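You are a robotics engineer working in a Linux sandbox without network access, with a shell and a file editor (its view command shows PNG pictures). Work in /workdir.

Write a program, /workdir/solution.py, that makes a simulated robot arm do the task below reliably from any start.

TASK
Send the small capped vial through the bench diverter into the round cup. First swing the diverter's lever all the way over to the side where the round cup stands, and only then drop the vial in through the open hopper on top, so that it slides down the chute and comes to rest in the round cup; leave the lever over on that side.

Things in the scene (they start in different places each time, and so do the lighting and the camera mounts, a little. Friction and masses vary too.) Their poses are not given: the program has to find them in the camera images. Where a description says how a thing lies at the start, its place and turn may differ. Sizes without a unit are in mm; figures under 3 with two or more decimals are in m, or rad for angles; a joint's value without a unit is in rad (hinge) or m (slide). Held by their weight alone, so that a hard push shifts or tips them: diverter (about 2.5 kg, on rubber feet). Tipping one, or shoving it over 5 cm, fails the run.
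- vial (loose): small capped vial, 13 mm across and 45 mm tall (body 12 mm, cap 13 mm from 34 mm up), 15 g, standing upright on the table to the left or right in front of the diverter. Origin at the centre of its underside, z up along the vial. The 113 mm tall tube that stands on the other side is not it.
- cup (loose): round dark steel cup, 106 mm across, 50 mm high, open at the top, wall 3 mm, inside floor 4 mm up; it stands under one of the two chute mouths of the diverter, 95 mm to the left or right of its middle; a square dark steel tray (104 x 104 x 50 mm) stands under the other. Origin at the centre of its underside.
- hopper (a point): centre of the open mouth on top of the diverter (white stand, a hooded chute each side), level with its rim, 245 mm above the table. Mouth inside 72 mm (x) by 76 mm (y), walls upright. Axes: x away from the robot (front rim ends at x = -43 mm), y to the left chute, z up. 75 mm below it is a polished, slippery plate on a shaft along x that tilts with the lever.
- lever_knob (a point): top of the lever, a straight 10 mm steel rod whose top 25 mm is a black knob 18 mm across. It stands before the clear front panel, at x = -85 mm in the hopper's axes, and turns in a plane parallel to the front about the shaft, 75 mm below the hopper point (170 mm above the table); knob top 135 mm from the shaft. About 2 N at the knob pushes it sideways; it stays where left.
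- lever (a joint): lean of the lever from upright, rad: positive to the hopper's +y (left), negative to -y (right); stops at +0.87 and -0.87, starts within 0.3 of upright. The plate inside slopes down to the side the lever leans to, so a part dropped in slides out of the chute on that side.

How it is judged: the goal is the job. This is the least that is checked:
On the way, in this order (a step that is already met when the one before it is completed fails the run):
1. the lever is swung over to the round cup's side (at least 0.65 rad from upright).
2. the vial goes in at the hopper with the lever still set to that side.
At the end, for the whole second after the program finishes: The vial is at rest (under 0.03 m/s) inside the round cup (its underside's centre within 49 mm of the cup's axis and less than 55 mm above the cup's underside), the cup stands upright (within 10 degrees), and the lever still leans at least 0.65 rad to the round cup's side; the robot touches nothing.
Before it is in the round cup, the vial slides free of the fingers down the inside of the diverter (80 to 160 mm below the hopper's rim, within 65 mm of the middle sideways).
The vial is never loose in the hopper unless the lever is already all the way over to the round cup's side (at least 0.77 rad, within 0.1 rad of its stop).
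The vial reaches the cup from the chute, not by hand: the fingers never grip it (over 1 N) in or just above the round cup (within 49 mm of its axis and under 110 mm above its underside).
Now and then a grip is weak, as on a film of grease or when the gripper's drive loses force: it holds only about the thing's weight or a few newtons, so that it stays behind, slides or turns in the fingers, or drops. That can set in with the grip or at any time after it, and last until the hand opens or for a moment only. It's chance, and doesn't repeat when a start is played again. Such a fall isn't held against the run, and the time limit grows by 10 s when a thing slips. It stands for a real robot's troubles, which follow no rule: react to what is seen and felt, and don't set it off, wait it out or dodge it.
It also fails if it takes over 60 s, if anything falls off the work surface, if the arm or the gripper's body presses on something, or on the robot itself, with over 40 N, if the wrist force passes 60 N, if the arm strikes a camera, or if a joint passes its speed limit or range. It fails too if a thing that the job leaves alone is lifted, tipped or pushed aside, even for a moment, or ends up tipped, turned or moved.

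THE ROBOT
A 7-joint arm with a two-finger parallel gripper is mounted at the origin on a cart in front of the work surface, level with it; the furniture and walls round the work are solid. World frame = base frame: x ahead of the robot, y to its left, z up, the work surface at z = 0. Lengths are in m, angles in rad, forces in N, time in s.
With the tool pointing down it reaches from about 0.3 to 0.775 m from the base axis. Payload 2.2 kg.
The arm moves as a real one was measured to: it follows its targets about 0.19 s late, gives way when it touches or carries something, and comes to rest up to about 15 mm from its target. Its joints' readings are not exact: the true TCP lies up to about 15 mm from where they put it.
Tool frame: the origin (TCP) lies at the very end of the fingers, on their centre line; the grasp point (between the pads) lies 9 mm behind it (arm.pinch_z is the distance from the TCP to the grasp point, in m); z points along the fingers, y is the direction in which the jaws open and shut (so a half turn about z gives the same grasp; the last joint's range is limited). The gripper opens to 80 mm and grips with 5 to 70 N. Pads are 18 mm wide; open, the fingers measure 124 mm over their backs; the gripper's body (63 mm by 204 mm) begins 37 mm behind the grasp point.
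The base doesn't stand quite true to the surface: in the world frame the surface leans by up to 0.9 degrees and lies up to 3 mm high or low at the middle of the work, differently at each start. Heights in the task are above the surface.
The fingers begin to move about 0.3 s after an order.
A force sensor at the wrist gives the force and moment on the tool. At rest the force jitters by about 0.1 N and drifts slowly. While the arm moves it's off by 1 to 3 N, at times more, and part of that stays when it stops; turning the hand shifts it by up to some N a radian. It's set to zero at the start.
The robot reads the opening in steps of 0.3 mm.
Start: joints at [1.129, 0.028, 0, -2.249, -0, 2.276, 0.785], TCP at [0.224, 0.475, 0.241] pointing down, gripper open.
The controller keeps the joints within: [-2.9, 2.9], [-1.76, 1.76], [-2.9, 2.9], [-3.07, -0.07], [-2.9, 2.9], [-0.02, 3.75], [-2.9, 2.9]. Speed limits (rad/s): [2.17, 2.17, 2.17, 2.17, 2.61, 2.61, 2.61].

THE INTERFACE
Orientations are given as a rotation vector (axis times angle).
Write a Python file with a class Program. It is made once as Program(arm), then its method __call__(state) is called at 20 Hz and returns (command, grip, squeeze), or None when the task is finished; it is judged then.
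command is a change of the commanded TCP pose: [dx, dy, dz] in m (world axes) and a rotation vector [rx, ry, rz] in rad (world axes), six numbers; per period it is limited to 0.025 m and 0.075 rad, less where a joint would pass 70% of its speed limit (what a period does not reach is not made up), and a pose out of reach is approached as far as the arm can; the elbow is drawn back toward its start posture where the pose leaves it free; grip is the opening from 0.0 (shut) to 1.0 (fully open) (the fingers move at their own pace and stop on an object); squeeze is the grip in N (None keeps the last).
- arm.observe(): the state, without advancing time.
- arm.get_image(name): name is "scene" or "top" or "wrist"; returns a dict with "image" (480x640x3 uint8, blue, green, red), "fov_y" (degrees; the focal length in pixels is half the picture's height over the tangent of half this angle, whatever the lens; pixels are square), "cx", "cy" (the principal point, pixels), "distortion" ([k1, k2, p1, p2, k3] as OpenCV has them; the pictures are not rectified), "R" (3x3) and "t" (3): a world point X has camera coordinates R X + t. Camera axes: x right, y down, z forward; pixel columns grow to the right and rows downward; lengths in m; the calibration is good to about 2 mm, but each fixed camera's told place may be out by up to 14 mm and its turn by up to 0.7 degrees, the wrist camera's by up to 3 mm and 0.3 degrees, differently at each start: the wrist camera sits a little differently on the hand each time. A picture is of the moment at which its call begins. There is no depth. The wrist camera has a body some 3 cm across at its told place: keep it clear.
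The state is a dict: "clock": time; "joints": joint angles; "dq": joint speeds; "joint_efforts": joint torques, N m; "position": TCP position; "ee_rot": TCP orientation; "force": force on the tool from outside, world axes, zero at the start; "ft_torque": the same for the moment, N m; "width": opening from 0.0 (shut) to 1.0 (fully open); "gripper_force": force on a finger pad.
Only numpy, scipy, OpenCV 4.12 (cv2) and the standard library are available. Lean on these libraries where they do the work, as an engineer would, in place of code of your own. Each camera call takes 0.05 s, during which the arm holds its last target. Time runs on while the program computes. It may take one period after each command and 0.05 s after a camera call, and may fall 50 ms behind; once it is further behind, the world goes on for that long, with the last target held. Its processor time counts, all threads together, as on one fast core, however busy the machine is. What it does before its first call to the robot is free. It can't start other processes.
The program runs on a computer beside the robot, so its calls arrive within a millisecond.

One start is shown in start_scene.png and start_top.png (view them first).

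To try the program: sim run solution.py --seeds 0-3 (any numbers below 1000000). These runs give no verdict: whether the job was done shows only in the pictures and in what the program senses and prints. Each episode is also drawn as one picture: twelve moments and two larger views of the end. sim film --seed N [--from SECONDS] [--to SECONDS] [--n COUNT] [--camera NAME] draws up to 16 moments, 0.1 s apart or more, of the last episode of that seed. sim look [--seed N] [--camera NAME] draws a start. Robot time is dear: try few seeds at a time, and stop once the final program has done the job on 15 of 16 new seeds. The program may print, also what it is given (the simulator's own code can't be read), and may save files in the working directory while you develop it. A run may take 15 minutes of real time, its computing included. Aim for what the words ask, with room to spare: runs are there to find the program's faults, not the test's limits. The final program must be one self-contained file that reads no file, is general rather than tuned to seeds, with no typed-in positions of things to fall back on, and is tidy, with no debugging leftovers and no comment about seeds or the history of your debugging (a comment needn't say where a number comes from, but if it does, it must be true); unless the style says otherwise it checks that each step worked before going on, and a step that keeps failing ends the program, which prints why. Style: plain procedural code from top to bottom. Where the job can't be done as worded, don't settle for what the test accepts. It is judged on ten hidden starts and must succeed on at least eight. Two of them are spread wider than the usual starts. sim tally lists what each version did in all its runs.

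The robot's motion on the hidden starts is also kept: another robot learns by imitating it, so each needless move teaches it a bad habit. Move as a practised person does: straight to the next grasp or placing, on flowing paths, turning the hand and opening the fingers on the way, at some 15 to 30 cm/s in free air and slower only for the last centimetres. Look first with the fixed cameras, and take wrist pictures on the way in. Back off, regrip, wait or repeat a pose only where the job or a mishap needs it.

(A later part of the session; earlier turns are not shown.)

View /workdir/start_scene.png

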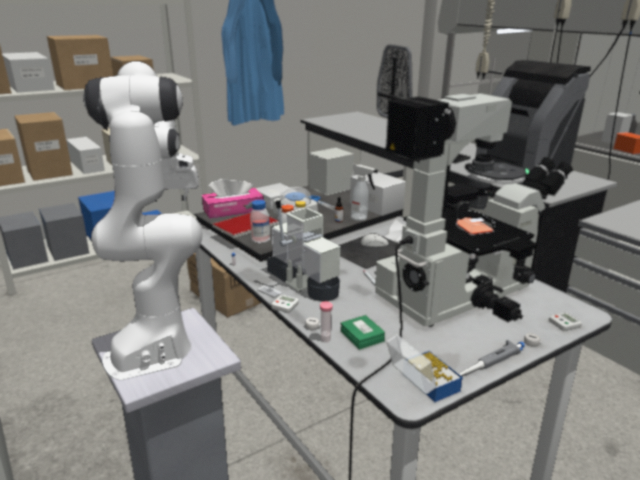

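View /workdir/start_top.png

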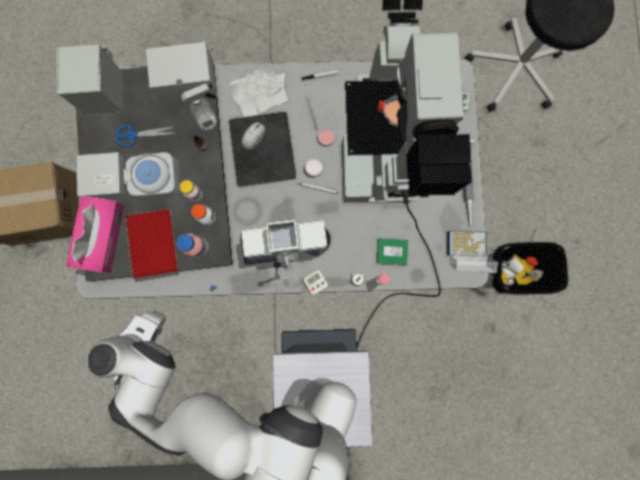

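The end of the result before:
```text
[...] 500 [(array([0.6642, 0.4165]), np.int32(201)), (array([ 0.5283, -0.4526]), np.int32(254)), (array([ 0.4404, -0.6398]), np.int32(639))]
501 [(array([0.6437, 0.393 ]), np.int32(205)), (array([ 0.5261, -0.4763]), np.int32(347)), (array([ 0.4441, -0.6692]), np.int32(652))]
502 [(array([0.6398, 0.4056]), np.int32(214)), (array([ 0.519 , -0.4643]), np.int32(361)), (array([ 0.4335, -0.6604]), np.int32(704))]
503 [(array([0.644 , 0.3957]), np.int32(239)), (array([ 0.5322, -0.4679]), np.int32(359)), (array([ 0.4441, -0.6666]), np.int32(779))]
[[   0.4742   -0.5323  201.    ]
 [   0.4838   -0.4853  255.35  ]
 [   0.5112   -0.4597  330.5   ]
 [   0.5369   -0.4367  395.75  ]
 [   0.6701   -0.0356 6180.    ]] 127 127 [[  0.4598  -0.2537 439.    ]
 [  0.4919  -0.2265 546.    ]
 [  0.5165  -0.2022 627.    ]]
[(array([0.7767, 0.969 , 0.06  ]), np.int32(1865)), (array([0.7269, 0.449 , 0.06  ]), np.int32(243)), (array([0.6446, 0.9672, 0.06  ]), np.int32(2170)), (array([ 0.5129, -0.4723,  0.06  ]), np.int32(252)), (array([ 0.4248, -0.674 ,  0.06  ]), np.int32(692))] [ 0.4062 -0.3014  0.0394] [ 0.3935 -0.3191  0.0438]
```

```bash
cd /workdir && cat solution.py | head -520
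```

```bash
cd /workdir && sed -n '521,1100p' solution.py
```

```text
"""Swing the diverter's lever to the round cup's side, then drop the vial into the hopper.

The top camera gives the layout; wrist pictures taken on the way in correct it. Hand poses are
(x, y, z, heading, tilt, roll); tilt leans the hand back toward the base, in the arm's plane.
The diverter's pose is that of the hopper point: (x, y, z, rotation vector).
"""
from itertools import product
from types import SimpleNamespace

import cv2
import numpy as np
from scipy.interpolate import BSpline
from scipy.ndimage import map_coordinates
from scipy.optimize import least_squares
from scipy.spatial.transform import Rotation

# The things, in m and rad. Points of the diverter are in the hopper's axes.
RIM_HEIGHT = 0.245
HOOD_TOP = -0.0785
SHAFT = np.array([-0.085, 0.0, -0.075])
LEVER_LENGTH, KNOB_LENGTH, KNOB_RADIUS = 0.135, 0.025, 0.009
LEVER_STOP, LEVER_OVER = 0.87, 0.8
START_LEAN = 0.38
CUP_OFFSET = 0.095
CAP_RADIUS, CAP_HALF_LENGTH, CAP_HEIGHT = 0.0065, 0.0055, 0.0395
VIAL_LENGTH = 0.045
TUBE_HEIGHT, BOTTLE_HEIGHT, CLUTTER_HEIGHT = 0.113, 0.195, 0.025
DIVERTER_BOXES = np.array([
    [(-0.043, -0.045, -0.245), (0.043, 0.045, 0.0)],       # hopper
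    [(-0.043, -0.130, -0.245), (0.043, 0.130, HOOD_TOP)],  # hoods
    [(-0.055, -0.150, -0.245), (0.055, 0.150, -0.195)],    # cup and tray
    [(-0.093, -0.012, -0.087), (0.000, 0.012, -0.063)]])   # shaft

# The robot.
PERIOD = 0.05
PINCH = 0.0088
HAND_BOXES = np.array([  # in the tool's axes
    [(-0.010, -0.036, -0.046), (0.010, 0.036, 0.0)],        # fingers
    [(-0.0315, -0.102, -0.11), (0.0315, 0.102, -0.046)],    # body
    [(-0.025, 0.0, -0.16), (0.025, 0.09, -0.135)],          # boss on the flange
    [(0.0585, -0.014, -0.107), (0.0905, 0.018, -0.075)]])   # camera
WRIST_RADIUS, HUB_BEHIND, HUB_ABOVE = 0.05, 0.088, 0.219
STRAIGHT_WRIST = 3.22  # the sixth joint's angle in the singular posture
FINGER_THICKNESS = 0.0145
OPENING = 0.080
JAW_GAP = 0.036
SQUEEZE = 20.0
CRUISE, ACCELERATION = 0.28, 0.8
TURN_RATES = np.array([1.1, 0.8, 0.8])  # of heading, tilt and roll
FORCE_LIMIT = 10.0
MIN_ROOM = 0.002
TRIES = 4

UP = np.array([0.0, 0.0, 1.0])
DOWNWARD = Rotation.from_euler("x", np.pi)
EDGE_LOSS = 0.45  # pixels by which the cap's edge is found too far in
RING = np.array([(np.cos(a), np.sin(a)) for a in np.arange(16) * np.pi / 8])


class Failure(Exception):
    """A step cannot be done; the message says why."""


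# ---------------------------------------------------------------- geometry

def place(pose, points):
    """World coordinates of points given in the hopper's axes."""
    return np.asarray(points) @ Rotation.from_rotvec(pose[3:]).as_matrix().T + pose[:3]


def unplace(pose, points):
    return (points - pose[:3]) @ Rotation.from_rotvec(pose[3:]).as_matrix()


def attitude(hand):
    """Orientation of one hand pose, or of each of several."""
    x, y, _, heading, tilt, roll = hand.T
    bearing = np.arctan2(y, x)
    lean = Rotation.from_euler("XYZ", np.stack([roll, -tilt, heading - bearing], -1))
    return Rotation.from_rotvec(np.multiply.outer(bearing, UP)) * lean * DOWNWARD


def hand_pose(state):
    bearing = np.arctan2(state["position"][1], state["position"][0])
    lean = Rotation.from_rotvec(-bearing * UP) * Rotation.from_rotvec(state["ee_rot"]) * DOWNWARD
    roll, pitch, spin = lean.as_euler("XYZ")
    return np.r_[state["position"], bearing + (spin + 2.3) % (2 * np.pi) - 2.3, -pitch, roll]


def backed_off(hand, distance):
    """Hand poses drawn back along the fingers."""
    return hand - attitude(hand).apply([0, 0, distance]) @ np.eye(3, 6)


def turned_round(hand):
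    return hand[3] > np.pi / 2


def cylinder(radius, low, high):
    return np.array([(*(radius * d), z) for z in (low, high) for d in RING])


def box(low, high):
    return np.array(list(product(*zip(low, high))))


def white_edges():
    """Points on the edges of the rim and hoods, ten to an edge, with normals toward the white."""
    edges = [((x, -0.034, 0), (x, 0.034, 0), (n, 0, 0))
             for x, n in ((-0.043, 1), (-0.036, -1), (0.036, 1), (0.041, -1))]
    for s in (1, -1):
        edges += [((-0.031, s * 0.0386, 0), (0.031, s * 0.0386, 0), (0, s, 0)),
                  ((-0.032, s * 0.128, HOOD_TOP), (0.035, s * 0.128, HOOD_TOP), (0, -s, 0)),
                  ((-0.041, s * 0.055, HOOD_TOP), (-0.041, s * 0.122, HOOD_TOP), (1, 0, 0)),
                  ((0.0415, s * 0.055, HOOD_TOP), (0.0415, s * 0.122, HOOD_TOP), (-1, 0, 0))]
    points = np.array([np.linspace(a, b, 10) for a, b, _ in edges])
    return points, np.array([n for _, _, n in edges], float)


EDGE_POINTS, EDGE_NORMALS = white_edges()


# ---------------------------------------------------------------- pictures

def look(robot, camera):
    shot = robot.arm.get_image(camera)
    focal = shot["image"].shape[0] / 2 / np.tan(np.radians(shot["fov_y"]) / 2)
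    R, t = np.array(shot["R"]), np.array(shot["t"])
    colour = cv2.GaussianBlur(shot["image"].astype(np.float32), (0, 0), 0.7)
    grey = cv2.cvtColor(colour, cv2.COLOR_BGR2GRAY)
    blue, red = colour[..., 0], colour[..., 2]
    return SimpleNamespace(
        image=shot["image"], colour=colour, grey=grey, tone=np.log(grey + 10),
        blue=(blue - red) / (blue + red + 20),
        R=R, t=t, eye=-R.T @ t, focal=focal, lens=np.array(shot["distortion"], float),
        K=np.array([[focal, 0, shot["cx"]], [0, focal, shot["cy"]], [0, 0, 1]]))


def project(pic, points):
    """Pixels of world points; of the lens's distortion only the first term matters."""
    seen = points @ pic.R.T + pic.t
    flat = seen[..., :2] / np.maximum(seen[..., 2:], 1e-3)
    radial = 1 + pic.lens[0] * np.minimum((flat * flat).sum(-1, keepdims=True), 2.0)
    return flat * radial * pic.focal + pic.K[:2, 2]


def unproject(pic, pixel, height):
    """The point at a given height that a pixel shows."""
    flat = cv2.undistortPoints(np.array([[pixel]], float), pic.K, pic.lens)[0, 0]
    ray = pic.R.T @ np.r_[flat, 1]
    return pic.eye + ray * (height - pic.eye[2]) / ray[2]


def sample(layer, pixels):
    return map_coordinates(layer, [pixels[..., 1], pixels[..., 0]], order=1, cval=np.nan)


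def silhouette(pic, points):
    mask = np.zeros(pic.grey.shape, np.uint8)
    hull = cv2.convexHull(np.rint(project(pic, points) * 16).astype(np.int32))
    return cv2.fillConvexPoly(mask, hull, 1, shift=4) > 0


def search_diverter(pic, centre, reach, yaws):
    """The pose, on a coarse grid round centre, at which the white edges match best."""
    step = 0.003
    n, margin = int(reach / step), int(0.145 / step)
    size = 2 * n + 1
    axis = np.arange(-n - margin, n + margin + 1) * step
    slopes = {}
    for z in (0.0, HOOD_TOP):
        grid = np.stack(np.meshgrid(axis, axis, [z], indexing="ij"), -1)[:, :, 0] + centre
        plan = cv2.GaussianBlur(sample(pic.tone, project(pic, grid)), (5, 5), 0.9)
        slopes[z] = np.nan_to_num(np.gradient(plan))
    scores = np.zeros((len(yaws), size, size), np.float32)
    for score, yaw in zip(scores, yaws):
        turn = Rotation.from_rotvec(yaw * UP)
        for points, (nx, ny, _) in zip(EDGE_POINTS, turn.apply(EDGE_NORMALS).tolist()):
            gx, gy = slopes[points[0, 2]]
            rise = np.tanh((gx * nx + gy * ny) / 0.06)
            for i, j in np.rint(turn.apply(points)[:, :2] / step).astype(int) + margin:
                score += rise[i:i + size, j:j + size]
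    k, i, j = np.unravel_index(scores.argmax(), scores.shape)
    return np.r_[centre + [(i - n) * step, (j - n) * step, 0], yaws[k] * UP], scores.max()


def fit_diverter(pic, pose, prior, slack):
    """Refine a pose on the white edges. Also gives the share of the edge points that fit."""
    points, inward = EDGE_POINTS.reshape(-1, 3), np.repeat(EDGE_NORMALS, 10, axis=0)
    scale = pic.focal / np.linalg.norm(pic.eye - pose[:3])
    for span in np.maximum(np.array([0.006, 0.0035, 0.002]) * scale, 2.5):
        pixels = project(pic, place(pose, points))
        along = project(pic, place(pose, points + 1e-3 * np.cross(inward, UP))) - pixels
        across = along[:, ::-1] * [-1, 1] / np.linalg.norm(along, axis=1, keepdims=True)
        across *= np.sign(((project(pic, place(pose, points + 1e-3 * inward)) - pixels) * across)
                          .sum(1, keepdims=True))
        lines = pixels[:, None] + np.arange(-span, span + 0.1, 0.25)[:, None] * across[:, None]
        light, dark = (sample(pic.grey, lines + d * scale * across[:, None]) for d in (0.0012, -0.0012))
        rise = np.nan_to_num((light - dark) / (light + 10).mean(1, keepdims=True))
        peak = rise.argmax(1)
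        good = (rise.max(1) > 0.04) & (peak > 0) & (peak < rise.shape[1] - 1)
        found = lines[good, peak[good]]

        def misfit(p):
            off = ((project(pic, place(p, points[good])) - found) * across[good]).sum(1)
            return np.r_[off, (p - prior) / slack]

        fit = least_squares(misfit, pose, loss="soft_l1", f_scale=0.6, x_scale=0.01, max_nfev=6)
        pose = fit.x
    return pose, (abs(fit.fun[:-6]) < max(1.2, 0.001 * scale)).sum() / len(points)


def measure_lean(pic, pose, limit):
    """The lean at which the knob's outline holds the blackest patch, and how clear that is."""
    leans = np.arange(-limit, limit, 0.01)
    turns = Rotation.from_rotvec(np.outer(leans, [1, 0, 0])).as_matrix()
    gap = max(0.002, 1.6 * np.linalg.norm(pic.eye - pose[:3]) / pic.focal)
    tones = []
    for grow in (-gap, gap):
        knob = cylinder(KNOB_RADIUS + grow, LEVER_LENGTH - KNOB_LENGTH - grow, LEVER_LENGTH + grow)
        pixels = project(pic, place(pose, knob @ turns + SHAFT))
        outline = np.take_along_axis(pixels, (pixels @ RING.T).argmax(1)[..., None], 1)
        tones.append(sample(pic.tone, outline))
    inside, outside = tones
    light = np.percentile(pic.tone[::8, ::8], 70)
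    score = np.nan_to_num(np.minimum(outside - inside, 1.0) + 0.7 * (light - inside)).mean(1)
    return leans[score.argmax()], score.max()


def cup_evidence(pic, pose, lean):
    """Positive if the round cup is on the left: only the square tray has dark front corners."""
    lever = cylinder(KNOB_RADIUS + 0.005, 0, LEVER_LENGTH + 0.005) @ Rotation.from_rotvec([lean, 0, 0]).as_matrix()
    in_front = (lever + SHAFT, box(*DIVERTER_BOXES[0]), box((-0.043, -0.13, -0.19), (0.043, 0.13, HOOD_TOP)))
    hidden = np.any([silhouette(pic, place(pose, part)) for part in in_front], axis=0)
    tones = []
    for side in (1, -1):
        foot = [0, side * CUP_OFFSET, -RIM_HEIGHT]
        tray = silhouette(pic, place(pose, box((-0.051, -0.051, 0), (0, 0.051, 0.05)) + foot))
        cup = silhouette(pic, place(pose, cylinder(0.055, 0, 0.05) + foot))
        corners = pic.tone[tray & ~cup & ~hidden]
        if corners.size < 10:
            return 0.0
        tones.append(np.median(corners))
    return float(tones[0] - tones[1])


def spot_cap(pic, pose, height):
    """The clearest blue spot of the cap's size on the bench round the diverter, or None."""
    x, y = np.meshgrid(np.arange(-0.33, 0.12, 0.002), np.arange(-0.56, 0.56, 0.002), indexing="ij")
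    grid = place(pose, np.stack([x, y, np.full_like(x, height - RIM_HEIGHT)], -1))
    plan = cv2.GaussianBlur(np.nan_to_num(sample(pic.blue, project(pic, grid))), (0, 0), 1.6)
    ring = cv2.circle(np.zeros((21, 21), np.uint8), (10, 10), 10, 1, 1)
    spots = plan - cv2.dilate(plan, ring)
    best = np.unravel_index(spots.argmax(), spots.shape)
    return grid[best] if spots[best] > 0.08 else None


def blue_patches(pic):
    """Centre, area and mask of each strongly blue patch that lies wholly in the picture."""
    _, labels, stats, centres = cv2.connectedComponentsWithStats((pic.blue > 0.17).astype(np.uint8))
    rows, columns = labels.shape
    return [(centres[k], area, labels == k) for k, (x, y, w, h, area) in enumerate(stats)
            if 40 < area < 5000 and 6 < x < columns - w - 6 and 6 < y < rows - h - 6
            and pic.blue[y:y + h, x:x + w].max() > 0.27]


def patch_outline(pic, mask):
    """A patch's extent in each direction of RING, taken where its blue has faded by half."""
    x, y, w, h = cv2.boundingRect(mask.astype(np.uint8))
    window, zoom = np.s_[y - 6:y + h + 6, x - 6:x + w + 6], 4
    blue, _, red = cv2.split(pic.image[window].astype(np.float32))
    core = mask[window].astype(np.uint8)
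    near = cv2.dilate(core, np.ones((5, 5)))
    chroma = blue - red * np.median(((blue + 1) / (red + 1))[near == 0])
    inner = cv2.erode(core, np.ones((3, 3))).astype(np.float32)
    full = cv2.GaussianBlur(chroma * inner, (0, 0), 1.0) / (cv2.GaussianBlur(inner, (0, 0), 1.0) + 1e-9)
    share = np.maximum(near * chroma / np.maximum(full, 8), inner)
    rows, columns = np.nonzero(cv2.resize(share, None, fx=zoom, fy=zoom) > 0.5)
    pixels = (np.c_[columns, rows] + 0.5) / zoom - 0.5 + [x - 6, y - 6]
    return (pixels @ RING.T).max(0, initial=-1e6) + EDGE_LOSS


def cap_outline(pic, guess, reach):
    """Outline of the cap-sized blue patch nearest a guess, or None if none is within reach."""
    scale = pic.focal / np.linalg.norm(guess - pic.eye)
    patches = [(np.linalg.norm(centre - project(pic, guess)) / scale, mask)
               for centre, area, mask in blue_patches(pic) if 0.4 < area / (np.pi * (CAP_RADIUS * scale) ** 2) < 4]
    distance, mask = min(patches, key=lambda patch: patch[0], default=(np.inf, None))
    return patch_outline(pic, mask) if distance < reach else None


def outline_centre(outline):
    return outline @ RING * 2 / len(RING)


def fit_cap(pic, outline, axis, height, slack):
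    """Centre of a cap with the given axis, near the given height, and its misfit in pixels.

    The cap's length is left a little free, because the body hides some of it.
    """
    turn = Rotation.align_vectors([axis], [UP])[0].as_matrix()
    cap = cylinder(CAP_RADIUS, -CAP_HALF_LENGTH, CAP_HALF_LENGTH)

    def misfit(p):
        extent = (project(pic, cap * [1, 1, p[3]] @ turn.T + p[:3]) @ RING.T).max(0)
        return np.r_[extent - outline, (p[2] - height) / slack, (p[3] - 1) / 0.25]

    guess = np.r_[unproject(pic, outline_centre(outline), height), 1]
    fit = least_squares(misfit, guess, x_scale=[0.01, 0.01, 0.01, 1], max_nfev=6)
    return fit.x[:3], np.sqrt(np.mean(fit.fun[:-2] ** 2))


def body_contrast(pic, cap, axis):
    """How clearly the vial's body shows along an axis that points from its foot to its cap."""
    spine = cap - np.outer(np.linspace(0.009, 0.036, 12), axis)
    across = np.cross(axis, cap - pic.eye)
    across /= np.linalg.norm(across)
    steps = [sample(pic.tone, project(pic, spine + side * 0.0045 * across))
             - sample(pic.tone, project(pic, spine + side * 0.0075 * across)) for side in (1, -1)]
    return np.minimum(abs(np.nan_to_num(steps)), 0.25).mean()


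def vial_posture(pic, outline, height):
    """Cap centre and axis of a vial that may be standing or lying."""
    standing, standing_misfit = fit_cap(pic, outline, UP, height, 0.05)
    axes = [np.array([np.cos(a), np.sin(a), 0]) for a in np.arange(18) * np.pi / 18]
    fits = [fit_cap(pic, outline, axis, height, 0.05) for axis in axes]
    if standing_misfit < min(misfit for _, misfit in fits):
        return standing, UP
    options = [(misfit - 8 * body_contrast(pic, cap, way * axis), cap, way * axis)
               for axis, (cap, misfit) in zip(axes, fits) for way in (1, -1)]
    return min(options, key=lambda option: option[0])[1:]


def find_glassware(pic):
    """Bottles and tubes, known by their round coloured caps, as (x, y, height, radius)."""
    green, red = pic.colour[..., 1], pic.colour[..., 2]
    pink = (red - green) / (red + green + 20)
    kinds = ((pic.blue > 0.25, BOTTLE_HEIGHT, 0.038), (pink - np.median(pink) > 0.085, TUBE_HEIGHT, 0.02))
    columns = []
    for mask, height, radius in kinds:
        for contour in cv2.findContours(mask.astype(np.uint8), cv2.RETR_EXTERNAL, cv2.CHAIN_APPROX_NONE)[0]:
            centre, size = cv2.minEnclosingCircle(contour)
            if 4 < size < 12 and cv2.contourArea(contour) > 0.55 * np.pi * size ** 2:
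                columns.append((*unproject(pic, centre, height), radius))
    return columns


def survey(robot):
    """The layout as the top camera shows it."""
    pic = look(robot, "top")
    reachable = np.array([0.55, 0.0, RIM_HEIGHT])
    pose, _ = search_diverter(pic, reachable, 0.24, np.arange(-0.55, 0.56, 0.05))
    pose, share = fit_diverter(pic, pose, pose, [0.1, 0.1, 0.001, 0.001, 0.001, 1])
    if share < 0.4:
        raise Failure("the diverter is not to be seen")
    cap = spot_cap(pic, pose, CAP_HEIGHT)
    if cap is None:
        raise Failure("the vial is not to be seen")
    lean, _ = measure_lean(pic, pose, START_LEAN)
    return SimpleNamespace(
        diverter=pose, closely_seen=False, cup=cup_evidence(pic, pose, lean), lean=lean, lean_limit=START_LEAN,
        cap=cap, vial_axis=UP, bench=pose[2] - RIM_HEIGHT, glassware=find_glassware(pic))


def update_diverter(scene, pic):
    """Correct the diverter's pose, and with it the other things, from a wrist picture.

    False if the picture shows too little of it.
    """
    old = scene.diverter
    reach, rises = (0.018, (0,)) if scene.closely_seen else (0.045, (-0.006, 0.006))
    pose, _ = max((search_diverter(pic, old[:3] + rise * UP, reach, old[5] + np.array([-0.035, 0, 0.035]))
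                   for rise in rises), key=lambda found: found[1])
    pose, share = fit_diverter(pic, pose, old, [0.02, 0.02, 0.005, 0.008, 0.008, 0.05])
    if share < 0.4:
        return False
    scene.cap = place(pose, unplace(old, scene.cap))
    scene.glassware = [(*place(pose, unplace(old, np.array([x, y, height])))[:2], height, radius)
                       for x, y, height, radius in scene.glassware]
    scene.diverter, scene.closely_seen = pose, True
    return True


def update_cap(scene, pic):
    """Correct the cap's place from a wrist picture.

    Its size gives its height too, if the vial stands and is seen sharply from close by.
    """
    outline = cap_outline(pic, scene.cap, 0.035)
    if outline is None:
        return
    height = scene.cap[2]
    cap, misfit = fit_cap(pic, outline, scene.vial_axis, height, 0.02)
    sharp = misfit < 0.4 and np.linalg.norm(cap - pic.eye) < 0.23 and abs(cap[2] - height) < 0.015
    if not (sharp and scene.vial_axis[2]):
        cap, misfit = fit_cap(pic, outline, scene.vial_axis, height, 0.0005)
    if misfit < 1.3:
        scene.cap = cap


# ---------------------------------------------------------------- planning

def box_gap(points, low, high):
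    """Distance of points from a box; negative inside it."""
    beyond = np.maximum(low - points, points - high)
    return np.linalg.norm(np.maximum(beyond, 0), axis=-1) + np.minimum(beyond.max(-1), 0)


def cylinder_gap(radial, axial):
    """Distance from a cylinder of points that lie so far beyond its side and its ends."""
    return np.hypot(np.maximum(radial, 0), np.maximum(axial, 0)) + np.minimum(np.maximum(radial, axial), 0)


HAND_POINTS = np.vstack([box(low, high) for low, high in HAND_BOXES]
                        + [list(product((-0.0315, 0.0315), np.linspace(-0.08, 0.08, 9), (-0.046, -0.11)))])


def prominences(scene):
    """Centres and radii of balls for what sticks out: the lever, the diverter's corners, glassware."""
    rod = SHAFT + np.outer(np.linspace(0.04, LEVER_LENGTH - 0.004, 7), [0, np.sin(scene.lean), np.cos(scene.lean)])
    corners = np.vstack([box(low, high)[1::2] for low, high in DIVERTER_BOXES])
    balls = [(*point, KNOB_RADIUS) for point in place(scene.diverter, rod)]
    balls += [(*point, 0.0) for point in place(scene.diverter, corners)]
    for x, y, height, radius in scene.glassware:
        if np.hypot(x - scene.cap[0], y - scene.cap[1]) < 0.3:
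            balls += [(x, y, z, radius) for z in np.linspace(0.04, height - radius / 2, 5)]
    return np.array(balls)[:, :3], np.array(balls)[:, 3]


def clearance(scene, hands, hanging=0.0):
    """For each hand pose, the gap between the things and the hand, its wrist and what hangs from it."""
    turns, tips = attitude(hands).as_matrix(), hands[:, None, :3]
    points = np.concatenate([HAND_POINTS @ turns.transpose(0, 2, 1) + tips, tips - hanging * UP], axis=1)
    local = unplace(scene.diverter, points)
    to_diverter = np.min([box_gap(local, low, high) for low, high in DIVERTER_BOXES], axis=(0, 2))
    to_clutter = local[:, :-1, 2][:, HAND_POINTS[:, 2] < 0].min(1) + RIM_HEIGHT - CLUTTER_HEIGHT

    centres, radii = prominences(scene)
    seen = (centres - tips) @ turns
    gaps = [box_gap(seen, low, high) for low, high in HAND_BOXES]
    gaps.append(cylinder_gap(np.hypot(seen[..., 0], seen[..., 1]) - WRIST_RADIUS, abs(seen[..., 2] + 0.21) - 0.1))
    gaps.append(np.linalg.norm(centres - tips + hanging * UP, axis=-1))
    # The hub of the sixth joint lies behind the wrist and bulges to the left.
    # That end swings forward, the more so as the hand turns left.
    bearing = np.arctan2(hands[:, 1], hands[:, 0])
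    arm_plane = Rotation.from_euler("ZY", np.c_[bearing, -hands[:, 4]]).as_matrix()
    x, y, z = np.moveaxis((centres - tips) @ arm_plane - [-HUB_BEHIND, 0, HUB_ABOVE], -1, 0)
    swing = np.clip(0.22 + 0.15 * (hands[:, 3] - bearing), 0, 0.5)
    x = x - np.clip(x, 0, swing[:, None] * np.maximum(y, 0))
    gaps.append(cylinder_gap(np.hypot(x, z) - WRIST_RADIUS, abs(y - 0.037) - 0.093))
    return np.min([to_diverter, to_clutter, (np.min(gaps, axis=0) - radii).min(1)], axis=0)


def excess(amount, scale):
    return (np.maximum(amount, 0) / scale) ** 2


def arm_posture(hands):
    """Angles of the shoulder, the elbow and the sixth joint, for the arm kept in one plane."""
    upper_arm, forearm, shoulder_height = 0.3266, 0.3928, 0.333
    upper_arm_offset, forearm_offset = 0.2554, 0.2116
    tilt = hands[:, 4]
    out = np.hypot(hands[:, 0], hands[:, 1]) - HUB_ABOVE * np.sin(tilt) - HUB_BEHIND * np.cos(tilt)
    down = shoulder_height - hands[:, 2] - HUB_ABOVE * np.cos(tilt) + HUB_BEHIND * np.sin(tilt)
    span = np.hypot(out, down)
    at_shoulder, at_wrist = (np.arccos(np.clip((near ** 2 + span ** 2 - far ** 2) / (2 * near * span), -1, 1))
                             for near, far in ((upper_arm, forearm), (forearm, upper_arm)))
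    shoulder = np.pi / 2 + np.arctan2(down, out) - at_shoulder - upper_arm_offset
    elbow = -at_shoulder - at_wrist - upper_arm_offset - forearm_offset
    return shoulder, elbow, shoulder - elbow + tilt


def singular_distance(hands):
    """How far, in joint angle, the arm is from having its upper arm upright and its wrist straight."""
    shoulder, _, wrist = arm_posture(hands)
    return np.hypot(shoulder, wrist - STRAIGHT_WRIST)


def strain(hands):
    """A cost that grows near that singular posture, and near the ends of the elbow's and wrist's ranges."""
    _, elbow, wrist = arm_posture(hands)
    return (excess(0.36 - singular_distance(hands), 0.04) + excess(-2.92 - elbow, 0.03)
            + excess(wrist - 3.5, 0.07) + excess(wrist - 3.65, 0.005))


def crowding(scene, hands, hanging=0.0):
    """A cost that grows as the room round the hand shrinks."""
    room = clearance(scene, hands, hanging)
    return excess(0.028 - room, 0.007) + excess(0.008 - room, 0.001)


def control_points(rows):
    """A route from rows of (hand pose, speed limit)."""
    return np.array([(*hand, speed) for hand, speed in rows])


def spline_weights(count, at):
    """Weights of a route's control points at parameters from 0 to 1."""
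    knots = np.r_[0, 0, np.linspace(0, 1, count - 1), 1, 1]
    return BSpline.design_matrix(np.atleast_1d(at), knots, 2).toarray()


def best_route(scene, route, options, hanging=0.0):
    """Of a family of routes, the option that is shortest while leaving room."""
    def cost(option):
        points = route(*option)
        hands = (spline_weights(len(points), np.linspace(0, 1, 36)) @ points)[:, :6]
        steps = np.linalg.norm(np.diff(hands[:, :3], axis=0), axis=1)
        twisting = abs(np.diff(hands[:, 3])) @ np.clip(arm_posture(hands)[2][1:] - 2.5, 0, 1)
        under_way = np.linalg.norm(hands[:, None, :3] - hands[[0, -1], :3], axis=-1).min(1) > 0.025
        return steps @ (1 + strain(hands) + crowding(scene, hands, hanging) * under_way)[1:] + twisting

    option = min(options, key=cost)
    return lambda: route(*option)


def grasp_pose(scene, heading, tilt):
    """Pads on the cap and shoulder of a standing vial; fingertips just off the bench for a lying one."""
    hand = np.stack(np.broadcast_arrays(*scene.cap, heading, tilt, 0.0), -1)
```

```text
    if scene.vial_axis[2]:
        hand[..., 2] -= 0.003
        return backed_off(hand, -PINCH)
    hand[..., :3] -= 0.01 * scene.vial_axis
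    hand[..., 2] -= CAP_RADIUS - 0.001 - 0.009 * np.sin(tilt)
    return hand


def choose_grasp(scene, current):
    """Heading and tilt that leave room round the vial with little turning, and that room.

    Close to the diverter this can mean a half turn, which puts the camera behind the hand.
    """
    if scene.vial_axis[2]:
        along, skews, skew_cost = 0.0, np.arange(-1.5, 1.51, 0.15), 0.0
    else:
        along, skews, skew_cost = np.arctan2(*scene.vial_axis[1::-1]), np.arange(-0.6, 0.61, 0.2), 25.0
    bearing = np.arctan2(scene.cap[1], scene.cap[0])
    headings = [(along + half_turns * np.pi + skew, skew) for half_turns in (-1, 0, 1, 2) for skew in skews]
    options = np.array([(heading, tilt, skew) for heading, skew in headings
                        if -1.8 < heading - bearing < 3.05 for tilt in np.arange(0, 0.61, 0.06)])
    goals = grasp_pose(scene, options[:, 0], options[:, 1])
    jaw_slope = attitude(goals).apply([0, 1, 0])[:, 2]
    turning = np.minimum((options[:, :2] - current[3:5]) ** 2 @ [1.5, 3.0], 7.0)
    straightening = 3 * np.clip((arm_posture(goals)[2] - 2.92) / 0.15, 0, 1)
    cost = (jaw_slope / 0.12) ** 2 + turning + straightening + skew_cost * options[:, 2] ** 2
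    cost += (crowding(scene, goals) + strain(goals)) / 2
    shortlist = np.argsort(cost)[:60]
    way_in = np.array([backed_off(goals[shortlist], distance) for distance in (0.04, 0.09)])
    cost = cost[shortlist] + sum(crowding(scene, hands) for hands in way_in) / 4
    best = shortlist[cost.argmin()]
    return options[best, :2], clearance(scene, np.vstack([goals[best], way_in[0, cost.argmin()]])).min()


# ---------------------------------------------------------------- moving

def step_response(age):
    """The share of a step in its target that the arm has made after some time."""
    rate, damping, delay = 9.1, 0.64, 0.1
    phase, swing = rate * np.maximum(age - delay, 0), np.sqrt(1 - damping ** 2)
    return 1 - np.exp(-damping * phase) * (np.cos(swing * phase) + damping / swing * np.sin(swing * phase))


def drive(robot, target):
    """Send one period's command toward a hand pose, making up for the arm's standing error."""
    now = robot.state["clock"]
    to_come = sum((1 - step_response(now - when)) * step for when, step in robot.steps)
    shortfall = robot.sent - to_come - hand_pose(robot.state)
    if not touching(robot):
        robot.trim = np.clip(robot.trim + (shortfall - robot.trim) * PERIOD / 0.25, -0.12, 0.12)
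    step = target + robot.trim - robot.sent
    step /= max(1, np.linalg.norm(step[:3]) / 0.024, np.linalg.norm(step[3:]) / 0.065)
    turn = attitude(robot.sent + step) * attitude(robot.sent).inv()
    robot.target, robot.sent = target, robot.sent + step
    robot.steps = robot.steps[-25:] + [(robot.arm.observe()["clock"], step)]
    yield np.r_[step[:3], turn.as_rotvec()], robot.gap / OPENING, SQUEEZE


def schedule(points):
    """Times and spline parameters for a route whose rows are a hand pose and a speed limit."""
    at = np.linspace(0, 1, 160)
    path = spline_weights(len(points), at) @ points
    steps = np.diff(path, axis=0)
    length = np.maximum(np.linalg.norm(steps[:, :3], axis=1),
                        np.linalg.norm(steps[:, 3:6] / TURN_RATES, axis=1) * CRUISE) + 1e-7
    curvature = np.linalg.norm(np.diff(steps[:, :3] / length[:, None], axis=0), axis=1) / length[1:]
    speed = np.r_[0, np.minimum(path[1:-1, 6], np.sqrt(ACCELERATION / (curvature + 1e-6))), 0]
    for i in range(len(length)):
        speed[i + 1] = min(speed[i + 1], np.sqrt(speed[i] ** 2 + 2 * ACCELERATION * length[i]))
    for i in reversed(range(len(length))):
        speed[i] = min(speed[i], np.sqrt(speed[i + 1] ** 2 + 2 * ACCELERATION * length[i]))
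    return np.r_[0, np.cumsum(2 * length / (speed[1:] + speed[:-1]))], at


def pace(robot):
    """Share of the planned speed: less near the singular posture, where a twisted arm's joints race."""
    twist = np.hypot(*np.take(robot.state["joints"], [2, 4]))
    return np.clip(singular_distance(robot.target[None])[0] / (1.1 * twist + 0.01), 0.3, 1.0)


def follow(robot, route, watch):
    """Move along route(), which may change as things are seen better.

    watch() is called every period; if it returns True the move is broken off and False returned.
    """
    points = route()
    times, at = schedule(points)
    elapsed, before = 0.0, robot.arm.observe()["clock"] - PERIOD
    while elapsed < times[-1]:
        if watch():
            return False
        points += 0.35 * (route() - points)
        now = robot.arm.observe()["clock"]
        elapsed, before = elapsed + (now - before) * pace(robot), now
        yield from drive(robot, (spline_weights(len(points), np.interp(elapsed, times, at)) @ points)[0, :6])
    return True


def move(robot, hands):
    points = control_points([(hand, CRUISE) for hand in hands])
    yield from follow(robot, points.copy, lambda: False)


def hold(robot, goal, until, limit):
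    """Stay at a hand pose until a condition is met; False if that takes over limit seconds."""
    deadline = robot.state["clock"] + limit
    while not until():
        if robot.state["clock"] > deadline:
            return False
        yield from drive(robot, goal)
    return True


def distance_to(robot, point):
    return np.linalg.norm(robot.state["position"] - point[:3])


def jaw_gap(robot):
    return robot.state["width"] * OPENING


def holding(robot):
    return 0.007 < jaw_gap(robot) < 0.02


def touching(robot):
    return robot.state["force"][2] > 5.0


def pressing(robot):
    return np.linalg.norm(robot.state["force"]) > FORCE_LIMIT


def picture_due(robot, interval):
    """True at most once in an interval, so that pictures do not hold up a move."""
    if robot.state["clock"] < robot.last_picture + interval:
        return False
    robot.last_picture = robot.state["clock"]
    return True


# ---------------------------------------------------------------- the steps

def cup_side(scene):
    return 1 if scene.cup > 0 else -1


def easy_tilt(scene):
    """A tilt that shows the hopper to the wrist camera without folding the arm too far."""
    return np.clip(0.2 + 2 * (scene.diverter[0] - 0.5), 0.15, 0.42)


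def pushing_pose(scene, lean):
    """Hand pose whose shut fingers touch the knob when it leans so far toward the cup."""
    radius = LEVER_LENGTH - 0.01 - 0.006 * max(lean, 0)
    y = radius * np.sin(lean) - KNOB_RADIUS * np.cos(lean) - FINGER_THICKNESS
    z = radius * np.cos(lean) + KNOB_RADIUS * max(np.sin(lean), 0)
    point = place(scene.diverter, SHAFT + [0.001, cup_side(scene) * y, z])
    return np.r_[point, scene.diverter[5], easy_tilt(scene), 0]


def pushed_lean(robot, scene):
    """The lean toward the cup of a knob that touches the fingers where they are now."""
    _, y, z = unplace(scene.diverter, robot.state["position"]) - SHAFT
    y = cup_side(scene) * y + FINGER_THICKNESS
    return np.arctan2(y, z) + KNOB_RADIUS / np.hypot(y, z)


def viewing_pose(scene):
    """A pose from which the wrist camera sees the diverter, its lever and the bench before it."""
    return np.r_[place(scene.diverter, [-0.12, 0, 0.1]), scene.diverter[5], easy_tilt(scene), 0]


def shifted(scene, hand, offset):
    """A hand pose moved along the hopper's axes."""
    return hand + np.r_[place(scene.diverter, offset) - scene.diverter[:3], 0, 0, 0]


def study_diverter(robot, scene):
    """Correct the places of diverter and vial, the cup's side and the lever's lean from a wrist picture."""
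    pic = look(robot, "wrist")
    if update_diverter(scene, pic):
        update_cap(scene, pic)
        lean, score = measure_lean(pic, scene.diverter, scene.lean_limit)
        if score > 1.0:
            scene.lean = lean
        x, y, _ = unplace(scene.diverter, pic.eye)
        if x < -0.045 and abs(y) < 0.12:
            scene.cup += cup_evidence(pic, scene.diverter, scene.lean)


def swing_lever(robot, scene):
    """Come down beside the knob and push it along its arc with the shut fingers.

    True if a fingertip still feels the knob at the stop. The move is broken off above the knob
    if a closer look puts the cup on the other side.
    """
    start, side = robot.target, cup_side(scene)
    robot.gap = 0.0
    pad_forces = []

    def route():
        lean = min(side * scene.lean, 0.65)
        beside = pushing_pose(scene, lean - 0.18)
        above = shifted(scene, beside, [-0.012, -side * 0.004, 0.055])
        way_in = above + 0.4 * (start - above)
        way_in[2] = max(above[2] + 0.02, start[2])
        arc = [(pushing_pose(scene, a), 0.11 if a < 0.7 else 0.06) for a in np.linspace(lean, LEVER_STOP - 0.08, 7)]
        return control_points([(start, CRUISE), (way_in, CRUISE), (above, 0.14), (beside, 0.09), *arc,
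                               (pushing_pose(scene, LEVER_STOP + 0.04), 0.025)])

    def at_stop():
        usual = np.median(pad_forces) if len(pad_forces) > 3 else 1.0
        return pushed_lean(robot, scene) > LEVER_OVER and robot.state["gripper_force"] > 1.25 * usual + 0.08

    def watch():
        x, y, z = unplace(scene.diverter, robot.state["position"])
        if z > 0.075 and np.hypot(x, y) < 0.21 and picture_due(robot, 0.25):
            study_diverter(robot, scene)
        if robot.state["gripper_force"] > 0.2 and z < 0.06:
            pad_forces.append(robot.state["gripper_force"])
        if pressing(robot) and not at_stop():
            raise Failure("the hand met something hard on its way to the lever's stop")
        return cup_side(scene) != side or z < 0.04 and at_stop()

    yield from follow(robot, route, watch)
    yield from hold(robot, robot.target, lambda: at_stop() or distance_to(robot, robot.target) < 0.002, 0.4)
    scene.lean_limit = LEVER_STOP + 0.1
    over = pushed_lean(robot, scene) > LEVER_OVER and robot.state["gripper_force"] > 0.2
    robot.target = np.r_[robot.state["position"], robot.target[3:]]
    return over


def inspect_lever(robot, scene):
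    """Back away and look at the lever; True if it is over after all."""
    start, view = robot.target, viewing_pose(scene)
    yield from move(robot, [start, shifted(scene, start, [-0.02, 0, 0.07]), view])
    yield from hold(robot, view, lambda: distance_to(robot, view) < 0.003, 0.6)
    study_diverter(robot, scene)
    return cup_side(scene) * scene.lean > LEVER_OVER


def lane(scene, goal, back, height, late):
    """Rows of a route in along the fingers to a grasp, from so far above it and back from the diverter.

    To skirt the singular posture, a hand that is turned round stays upright for the first part,
    and with late = 1 the hand tilts only at the end.
    """
    care, pivot = 1.0 if scene.vial_axis[2] else 0.5, 0.15
    if turned_round(goal):
        stations = [(height + 0.04, back, 1, CRUISE), (0.115, back / 2, 1, CRUISE), (0.085, 0, 0, CRUISE)]
    else:
        stations = [(height, back, late, CRUISE), (0.03 + height / 2, back / 2, late, CRUISE)]
    stations += [(0.055, 0, 0.8 * late, 0.18), (0.02, 0, 0.1 * late, 0.09 * care), (0, 0, 0, 0.04 * care)]
    rows = []
    for distance, aside, upright, speed in stations:
        hand = backed_off(goal, distance + pivot)
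        hand[4] *= 1 - upright
        rows.append((shifted(scene, backed_off(hand, -pivot), [-aside, 0, 0]), speed))
    return rows


def lane_options(goal, heights=(0.12, 0.18, 0.3)):
    """Only a hand that faces ahead may tilt late: turned aside, its fingers would hide or sweep the vial."""
    facing = abs(goal[3] - np.arctan2(goal[1], goal[0])) < 0.6
    return product((0, 0.025, 0.05), heights, (0, 1) if facing and goal[4] > 0.1 else (0,))


def track_vial(robot, scene):
    """Correct the vial's place from wrist pictures as the hand closes in. True on contact."""
    distance = distance_to(robot, scene.cap)
    if 0.018 < distance < 0.18 and picture_due(robot, 0.25 if distance > 0.06 else 0.15):
        update_cap(scene, look(robot, "wrist"))
    return pressing(robot) or touching(robot) and distance < 0.025


def leave_lever_for_vial(robot, scene):
    """Lift off the knob and bring the fingers round the vial, opening them on the way."""
    start, side = robot.target, cup_side(scene)
    lifted = shifted(scene, start, [-0.006, -side * 0.01, 0.018])
    yield from drive(robot, start)
    grasp, room = choose_grasp(scene, start)
    if room < MIN_ROOM:
        raise Failure("there is no room for the hand round the vial")

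    def route(back, height, late):
        away = shifted(scene, start, [-0.05 - back, -side * 0.008, max(0.018, height - 0.22)])
        return control_points([(start, 0.15), (lifted, CRUISE), (away, CRUISE),
                               *lane(scene, grasp_pose(scene, *grasp), back, height, late)])

    def watch():
        if distance_to(robot, start) > 0.02:
            robot.gap = JAW_GAP
        return track_vial(robot, scene)

    yield from follow(robot, best_route(scene, route, lane_options(grasp_pose(scene, *grasp))), watch)


def grip_vial(robot, scene):
    """Shut the fingers as the hand arrives or meets the bench. Gives the route to the hopper."""
    goal = robot.target
    near = 0.007 if scene.vial_axis[2] else 0.0025
    yield from hold(robot, goal, lambda: distance_to(robot, goal) < near or touching(robot), 1.5)
    if distance_to(robot, goal) > 0.015:
        raise Failure("the hand does not get to the vial")
    if touching(robot):
        goal = np.r_[goal[:2], robot.state["position"][2] + 0.002, goal[3:]]
    robot.gap = 0.0
    yield from drive(robot, goal)
    route = hopper_route(robot, scene)
    yield from hold(robot, goal, lambda: jaw_gap(robot) < 0.0145, 1.2)
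    return route


def hopper_route(robot, scene):
    """Up, over the lever and down, until the vial's middle is in the centre of the hopper's mouth."""
    start = robot.target
    middle = scene.cap - (CAP_HEIGHT - VIAL_LENGTH / 2) * scene.vial_axis
    held_at = attitude(start).inv().apply(middle - start[:3])
    heading = scene.diverter[5] + np.pi * turned_round(start)
    tilt = min(start[4], 0.1 if turned_round(start) else 0.45)

    def route(back, height, late):
        goal = np.r_[place(scene.diverter, 0.005 * UP), heading, tilt, 0]
        goal[:2] -= attitude(goal).apply(held_at)[:2]
        way_out = [(hand, min(3 * speed, CRUISE)) for hand, speed in reversed(lane(scene, start, back, height, late))]
        x, y, _ = unplace(scene.diverter, way_out[-1][0][:3])
        front = shifted(scene, goal, [np.clip(x, -0.12, 0.1), 0.6 * y, 0.075])
        return control_points([*way_out, (front, CRUISE), (shifted(scene, goal, 0.065 * UP), 0.18), (goal, 0.06)])

    return best_route(scene, route, lane_options(start), hanging=0.035)


def carry_vial(robot, scene, route):
    """Take the vial to the hopper; False if it is not in the fingers or is lost on the way."""
    start = robot.target

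    def watch():
        x, y, z = unplace(scene.diverter, robot.state["position"])
        if z > 0.04 and np.hypot(x, y) < 0.14 and picture_due(robot, 0.35):
            pic = look(robot, "wrist")
            if update_diverter(scene, pic):
                lean, score = measure_lean(pic, scene.diverter, scene.lean_limit)
                if score > 1.7 and cup_side(scene) * lean < 0.6:
                    raise Failure("the lever is no longer over on the cup's side")
        if pressing(robot) and distance_to(robot, start) > 0.02:
            raise Failure("the hand met something on its way to the hopper")
        return not holding(robot)

    if (yield from follow(robot, route, watch)):
        goal = robot.target
        if not (yield from hold(robot, goal, lambda: distance_to(robot, goal) < 0.012, 1.0)):
            raise Failure("the hand does not reach the hopper's mouth")
    return holding(robot)


def release_vial(robot, scene):
    """Let go, lift the hand clear, and see that the vial has left the fingers and the hopper."""
    start = robot.target
    robot.gap = 0.03
    if not (yield from hold(robot, start, lambda: jaw_gap(robot) > 0.022, 1.5)):
        raise Failure("the fingers do not open")
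    clear = shifted(scene, start, 0.05 * UP)
    yield from move(robot, [start, (start + clear) / 2, clear])
    yield from hold(robot, clear, lambda: distance_to(robot, clear) < 0.012, 0.5)
    pic = look(robot, "wrist")
    mouth = silhouette(pic, place(scene.diverter, box((-0.036, -0.038, 0), (0.036, 0.038, 0.06))))
    if (pic.blue[mouth] > 0.3).sum() > 60:
        raise Failure("the vial has not gone down the chute")


def sight_vial(robot, scene):
    """Where the cap is, roughly, by the wrist camera or else the top one; None if unseen."""
    pic = look(robot, "wrist")
    low = scene.bench + CAP_HEIGHT / 2
    sightings = []
    for _, _, mask in blue_patches(pic):
        outline = patch_outline(pic, mask)
        cap, misfit = fit_cap(pic, outline, UP, low, 0.05)
        misfit *= np.linalg.norm(cap - pic.eye) / pic.focal
        x, y, z = unplace(scene.diverter, cap)
        on_hood = abs(x) < 0.06 and abs(y) < 0.15 and abs(z - HOOD_TOP) < 0.05
        on_glassware = any(np.hypot(cap[0] - gx, cap[1] - gy) < radius for gx, gy, _, radius in scene.glassware)
        if misfit < 0.0012 and not on_glassware and (on_hood or abs(cap[2] - low) < 0.06):
            height = scene.diverter[2] + HOOD_TOP + CAP_RADIUS if on_hood else low
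            sightings.append((misfit, unproject(pic, outline_centre(outline), height)))
    if sightings:
        return min(sightings, key=lambda sighting: sighting[0])[1]
    return spot_cap(look(robot, "top"), scene.diverter, 0.02)


def travel(robot, scene, ending, options):
    """A route from where the hand is, rising first if it must, that ends with ending(back, ...)."""
    start = robot.target

    def route(rise, option):
        first = shifted(scene, start, [-option[0], 0, rise])
        return control_points([(start, CRUISE), (first, CRUISE), *ending(*option)])

    return best_route(scene, route, product((0, 0.06, 0.2), options))


def find_lost_vial(robot, scene):
    """Bring the wrist camera over a vial that got away and see how it lies. False if it is nowhere."""
    robot.gap = JAW_GAP
    start = robot.target
    yield from hold(robot, start, lambda: jaw_gap(robot) > JAW_GAP - 0.006, 1.0)
    if np.linalg.norm(start[:3] - scene.cap) < 0.05:
        yield from move(robot, [backed_off(start, distance) for distance in (0, 0.03, 0.06)])
        yield from hold(robot, robot.target, lambda: distance_to(robot, robot.target) < 0.005, 0.5)
    overview = viewing_pose(scene)
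    for _ in range(6):
        cap = sight_vial(robot, scene)
        if cap is None:
            if distance_to(robot, overview) < 0.03:
                return False
            view = overview
        else:
            x, y, z = unplace(scene.diverter, cap)
            if z < -0.15 and np.hypot(x, y - cup_side(scene) * CUP_OFFSET) < 0.045:
                return False
            scene.cap, scene.vial_axis = cap, UP
            if distance_to(robot, cap) < 0.17 and (yield from examine_vial(robot, scene)):
                return True
            view = backed_off(grasp_pose(scene, *choose_grasp(scene, robot.target)[0]), 0.1)

        def ending(back, height):
            return [(shifted(scene, backed_off(view, height), [-back, 0, 0]), CRUISE), (view, CRUISE)]

        route = travel(robot, scene, ending, product((0, 0.04), (0, 0.08, 0.22)))
        if not (yield from follow(robot, route, lambda: pressing(robot))):
            raise Failure("the hand met something while it looked for the vial")
        yield from hold(robot, view, lambda: distance_to(robot, view) < 0.008, 0.6)
    raise Failure("the lost vial cannot be seen well enough to be picked up")


def examine_vial(robot, scene):
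    """Once the vial has stopped rolling, note its place and posture; False if it is out of view."""
    before = np.full(3, np.inf)
    for _ in range(15):
        pic = look(robot, "wrist")
        outline = cap_outline(pic, scene.cap, 0.05)
        if outline is None:
            return False
        scene.cap = unproject(pic, outline_centre(outline), scene.cap[2])
        if np.linalg.norm(scene.cap - before) < 0.0012:
            scene.cap, scene.vial_axis = vial_posture(pic, outline, scene.cap[2])
            if not scene.vial_axis[2] and scene.cap[2] < scene.bench + 0.03:
                scene.cap = unproject(pic, project(pic, scene.cap), scene.bench + CAP_RADIUS)
            return True
        before = scene.cap
        yield from hold(robot, robot.target, lambda: False, 0.15)
    return False


def return_to_vial(robot, scene):
    """Bring the fingers round a vial that has been found again."""
    grasp, room = choose_grasp(scene, robot.target)
    if room < MIN_ROOM:
        raise Failure("the vial has fallen where there is no room for the hand")
    options = lane_options(grasp_pose(scene, *grasp), heights=(0.08, 0.14, 0.3))
    route = travel(robot, scene, lambda *option: lane(scene, grasp_pose(scene, *grasp), *option), options)
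    yield from follow(robot, route, lambda: track_vial(robot, scene))


def job(robot):
    scene = survey(robot)

    for _ in range(TRIES):
        if (yield from swing_lever(robot, scene)) or (yield from inspect_lever(robot, scene)):
            break
    else:
        raise Failure("the lever does not go over to its stop")
    scene.lean = cup_side(scene) * LEVER_STOP

    yield from leave_lever_for_vial(robot, scene)
    scene.bench = scene.cap[2] - CAP_HEIGHT
    for tries_left in reversed(range(TRIES)):
        route = yield from grip_vial(robot, scene)
        if (yield from carry_vial(robot, scene, route)):
            break
        if not tries_left:
            raise Failure("the vial keeps slipping from the fingers")
        print("The vial slipped from the fingers.")
        if not (yield from find_lost_vial(robot, scene)):
            raise Failure("the vial is not on the bench; if it fell into the hopper, the lever was set for the cup")
        yield from return_to_vial(robot, scene)

    yield from release_vial(robot, scene)


class Program:
    def __init__(self, arm):
        state = arm.observe()
        hand = hand_pose(state)
        self.robot = SimpleNamespace(arm=arm, state=state, target=hand, sent=hand, trim=np.zeros(6), steps=[],
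                                     gap=OPENING, last_picture=-np.inf)
        self.commands = job(self.robot)

    def __call__(self, state):
        self.robot.state = state
        try:
            return next(self.commands, None)
        except Failure as reason:
            print(f"Stopped: {reason}.")
            return None
```

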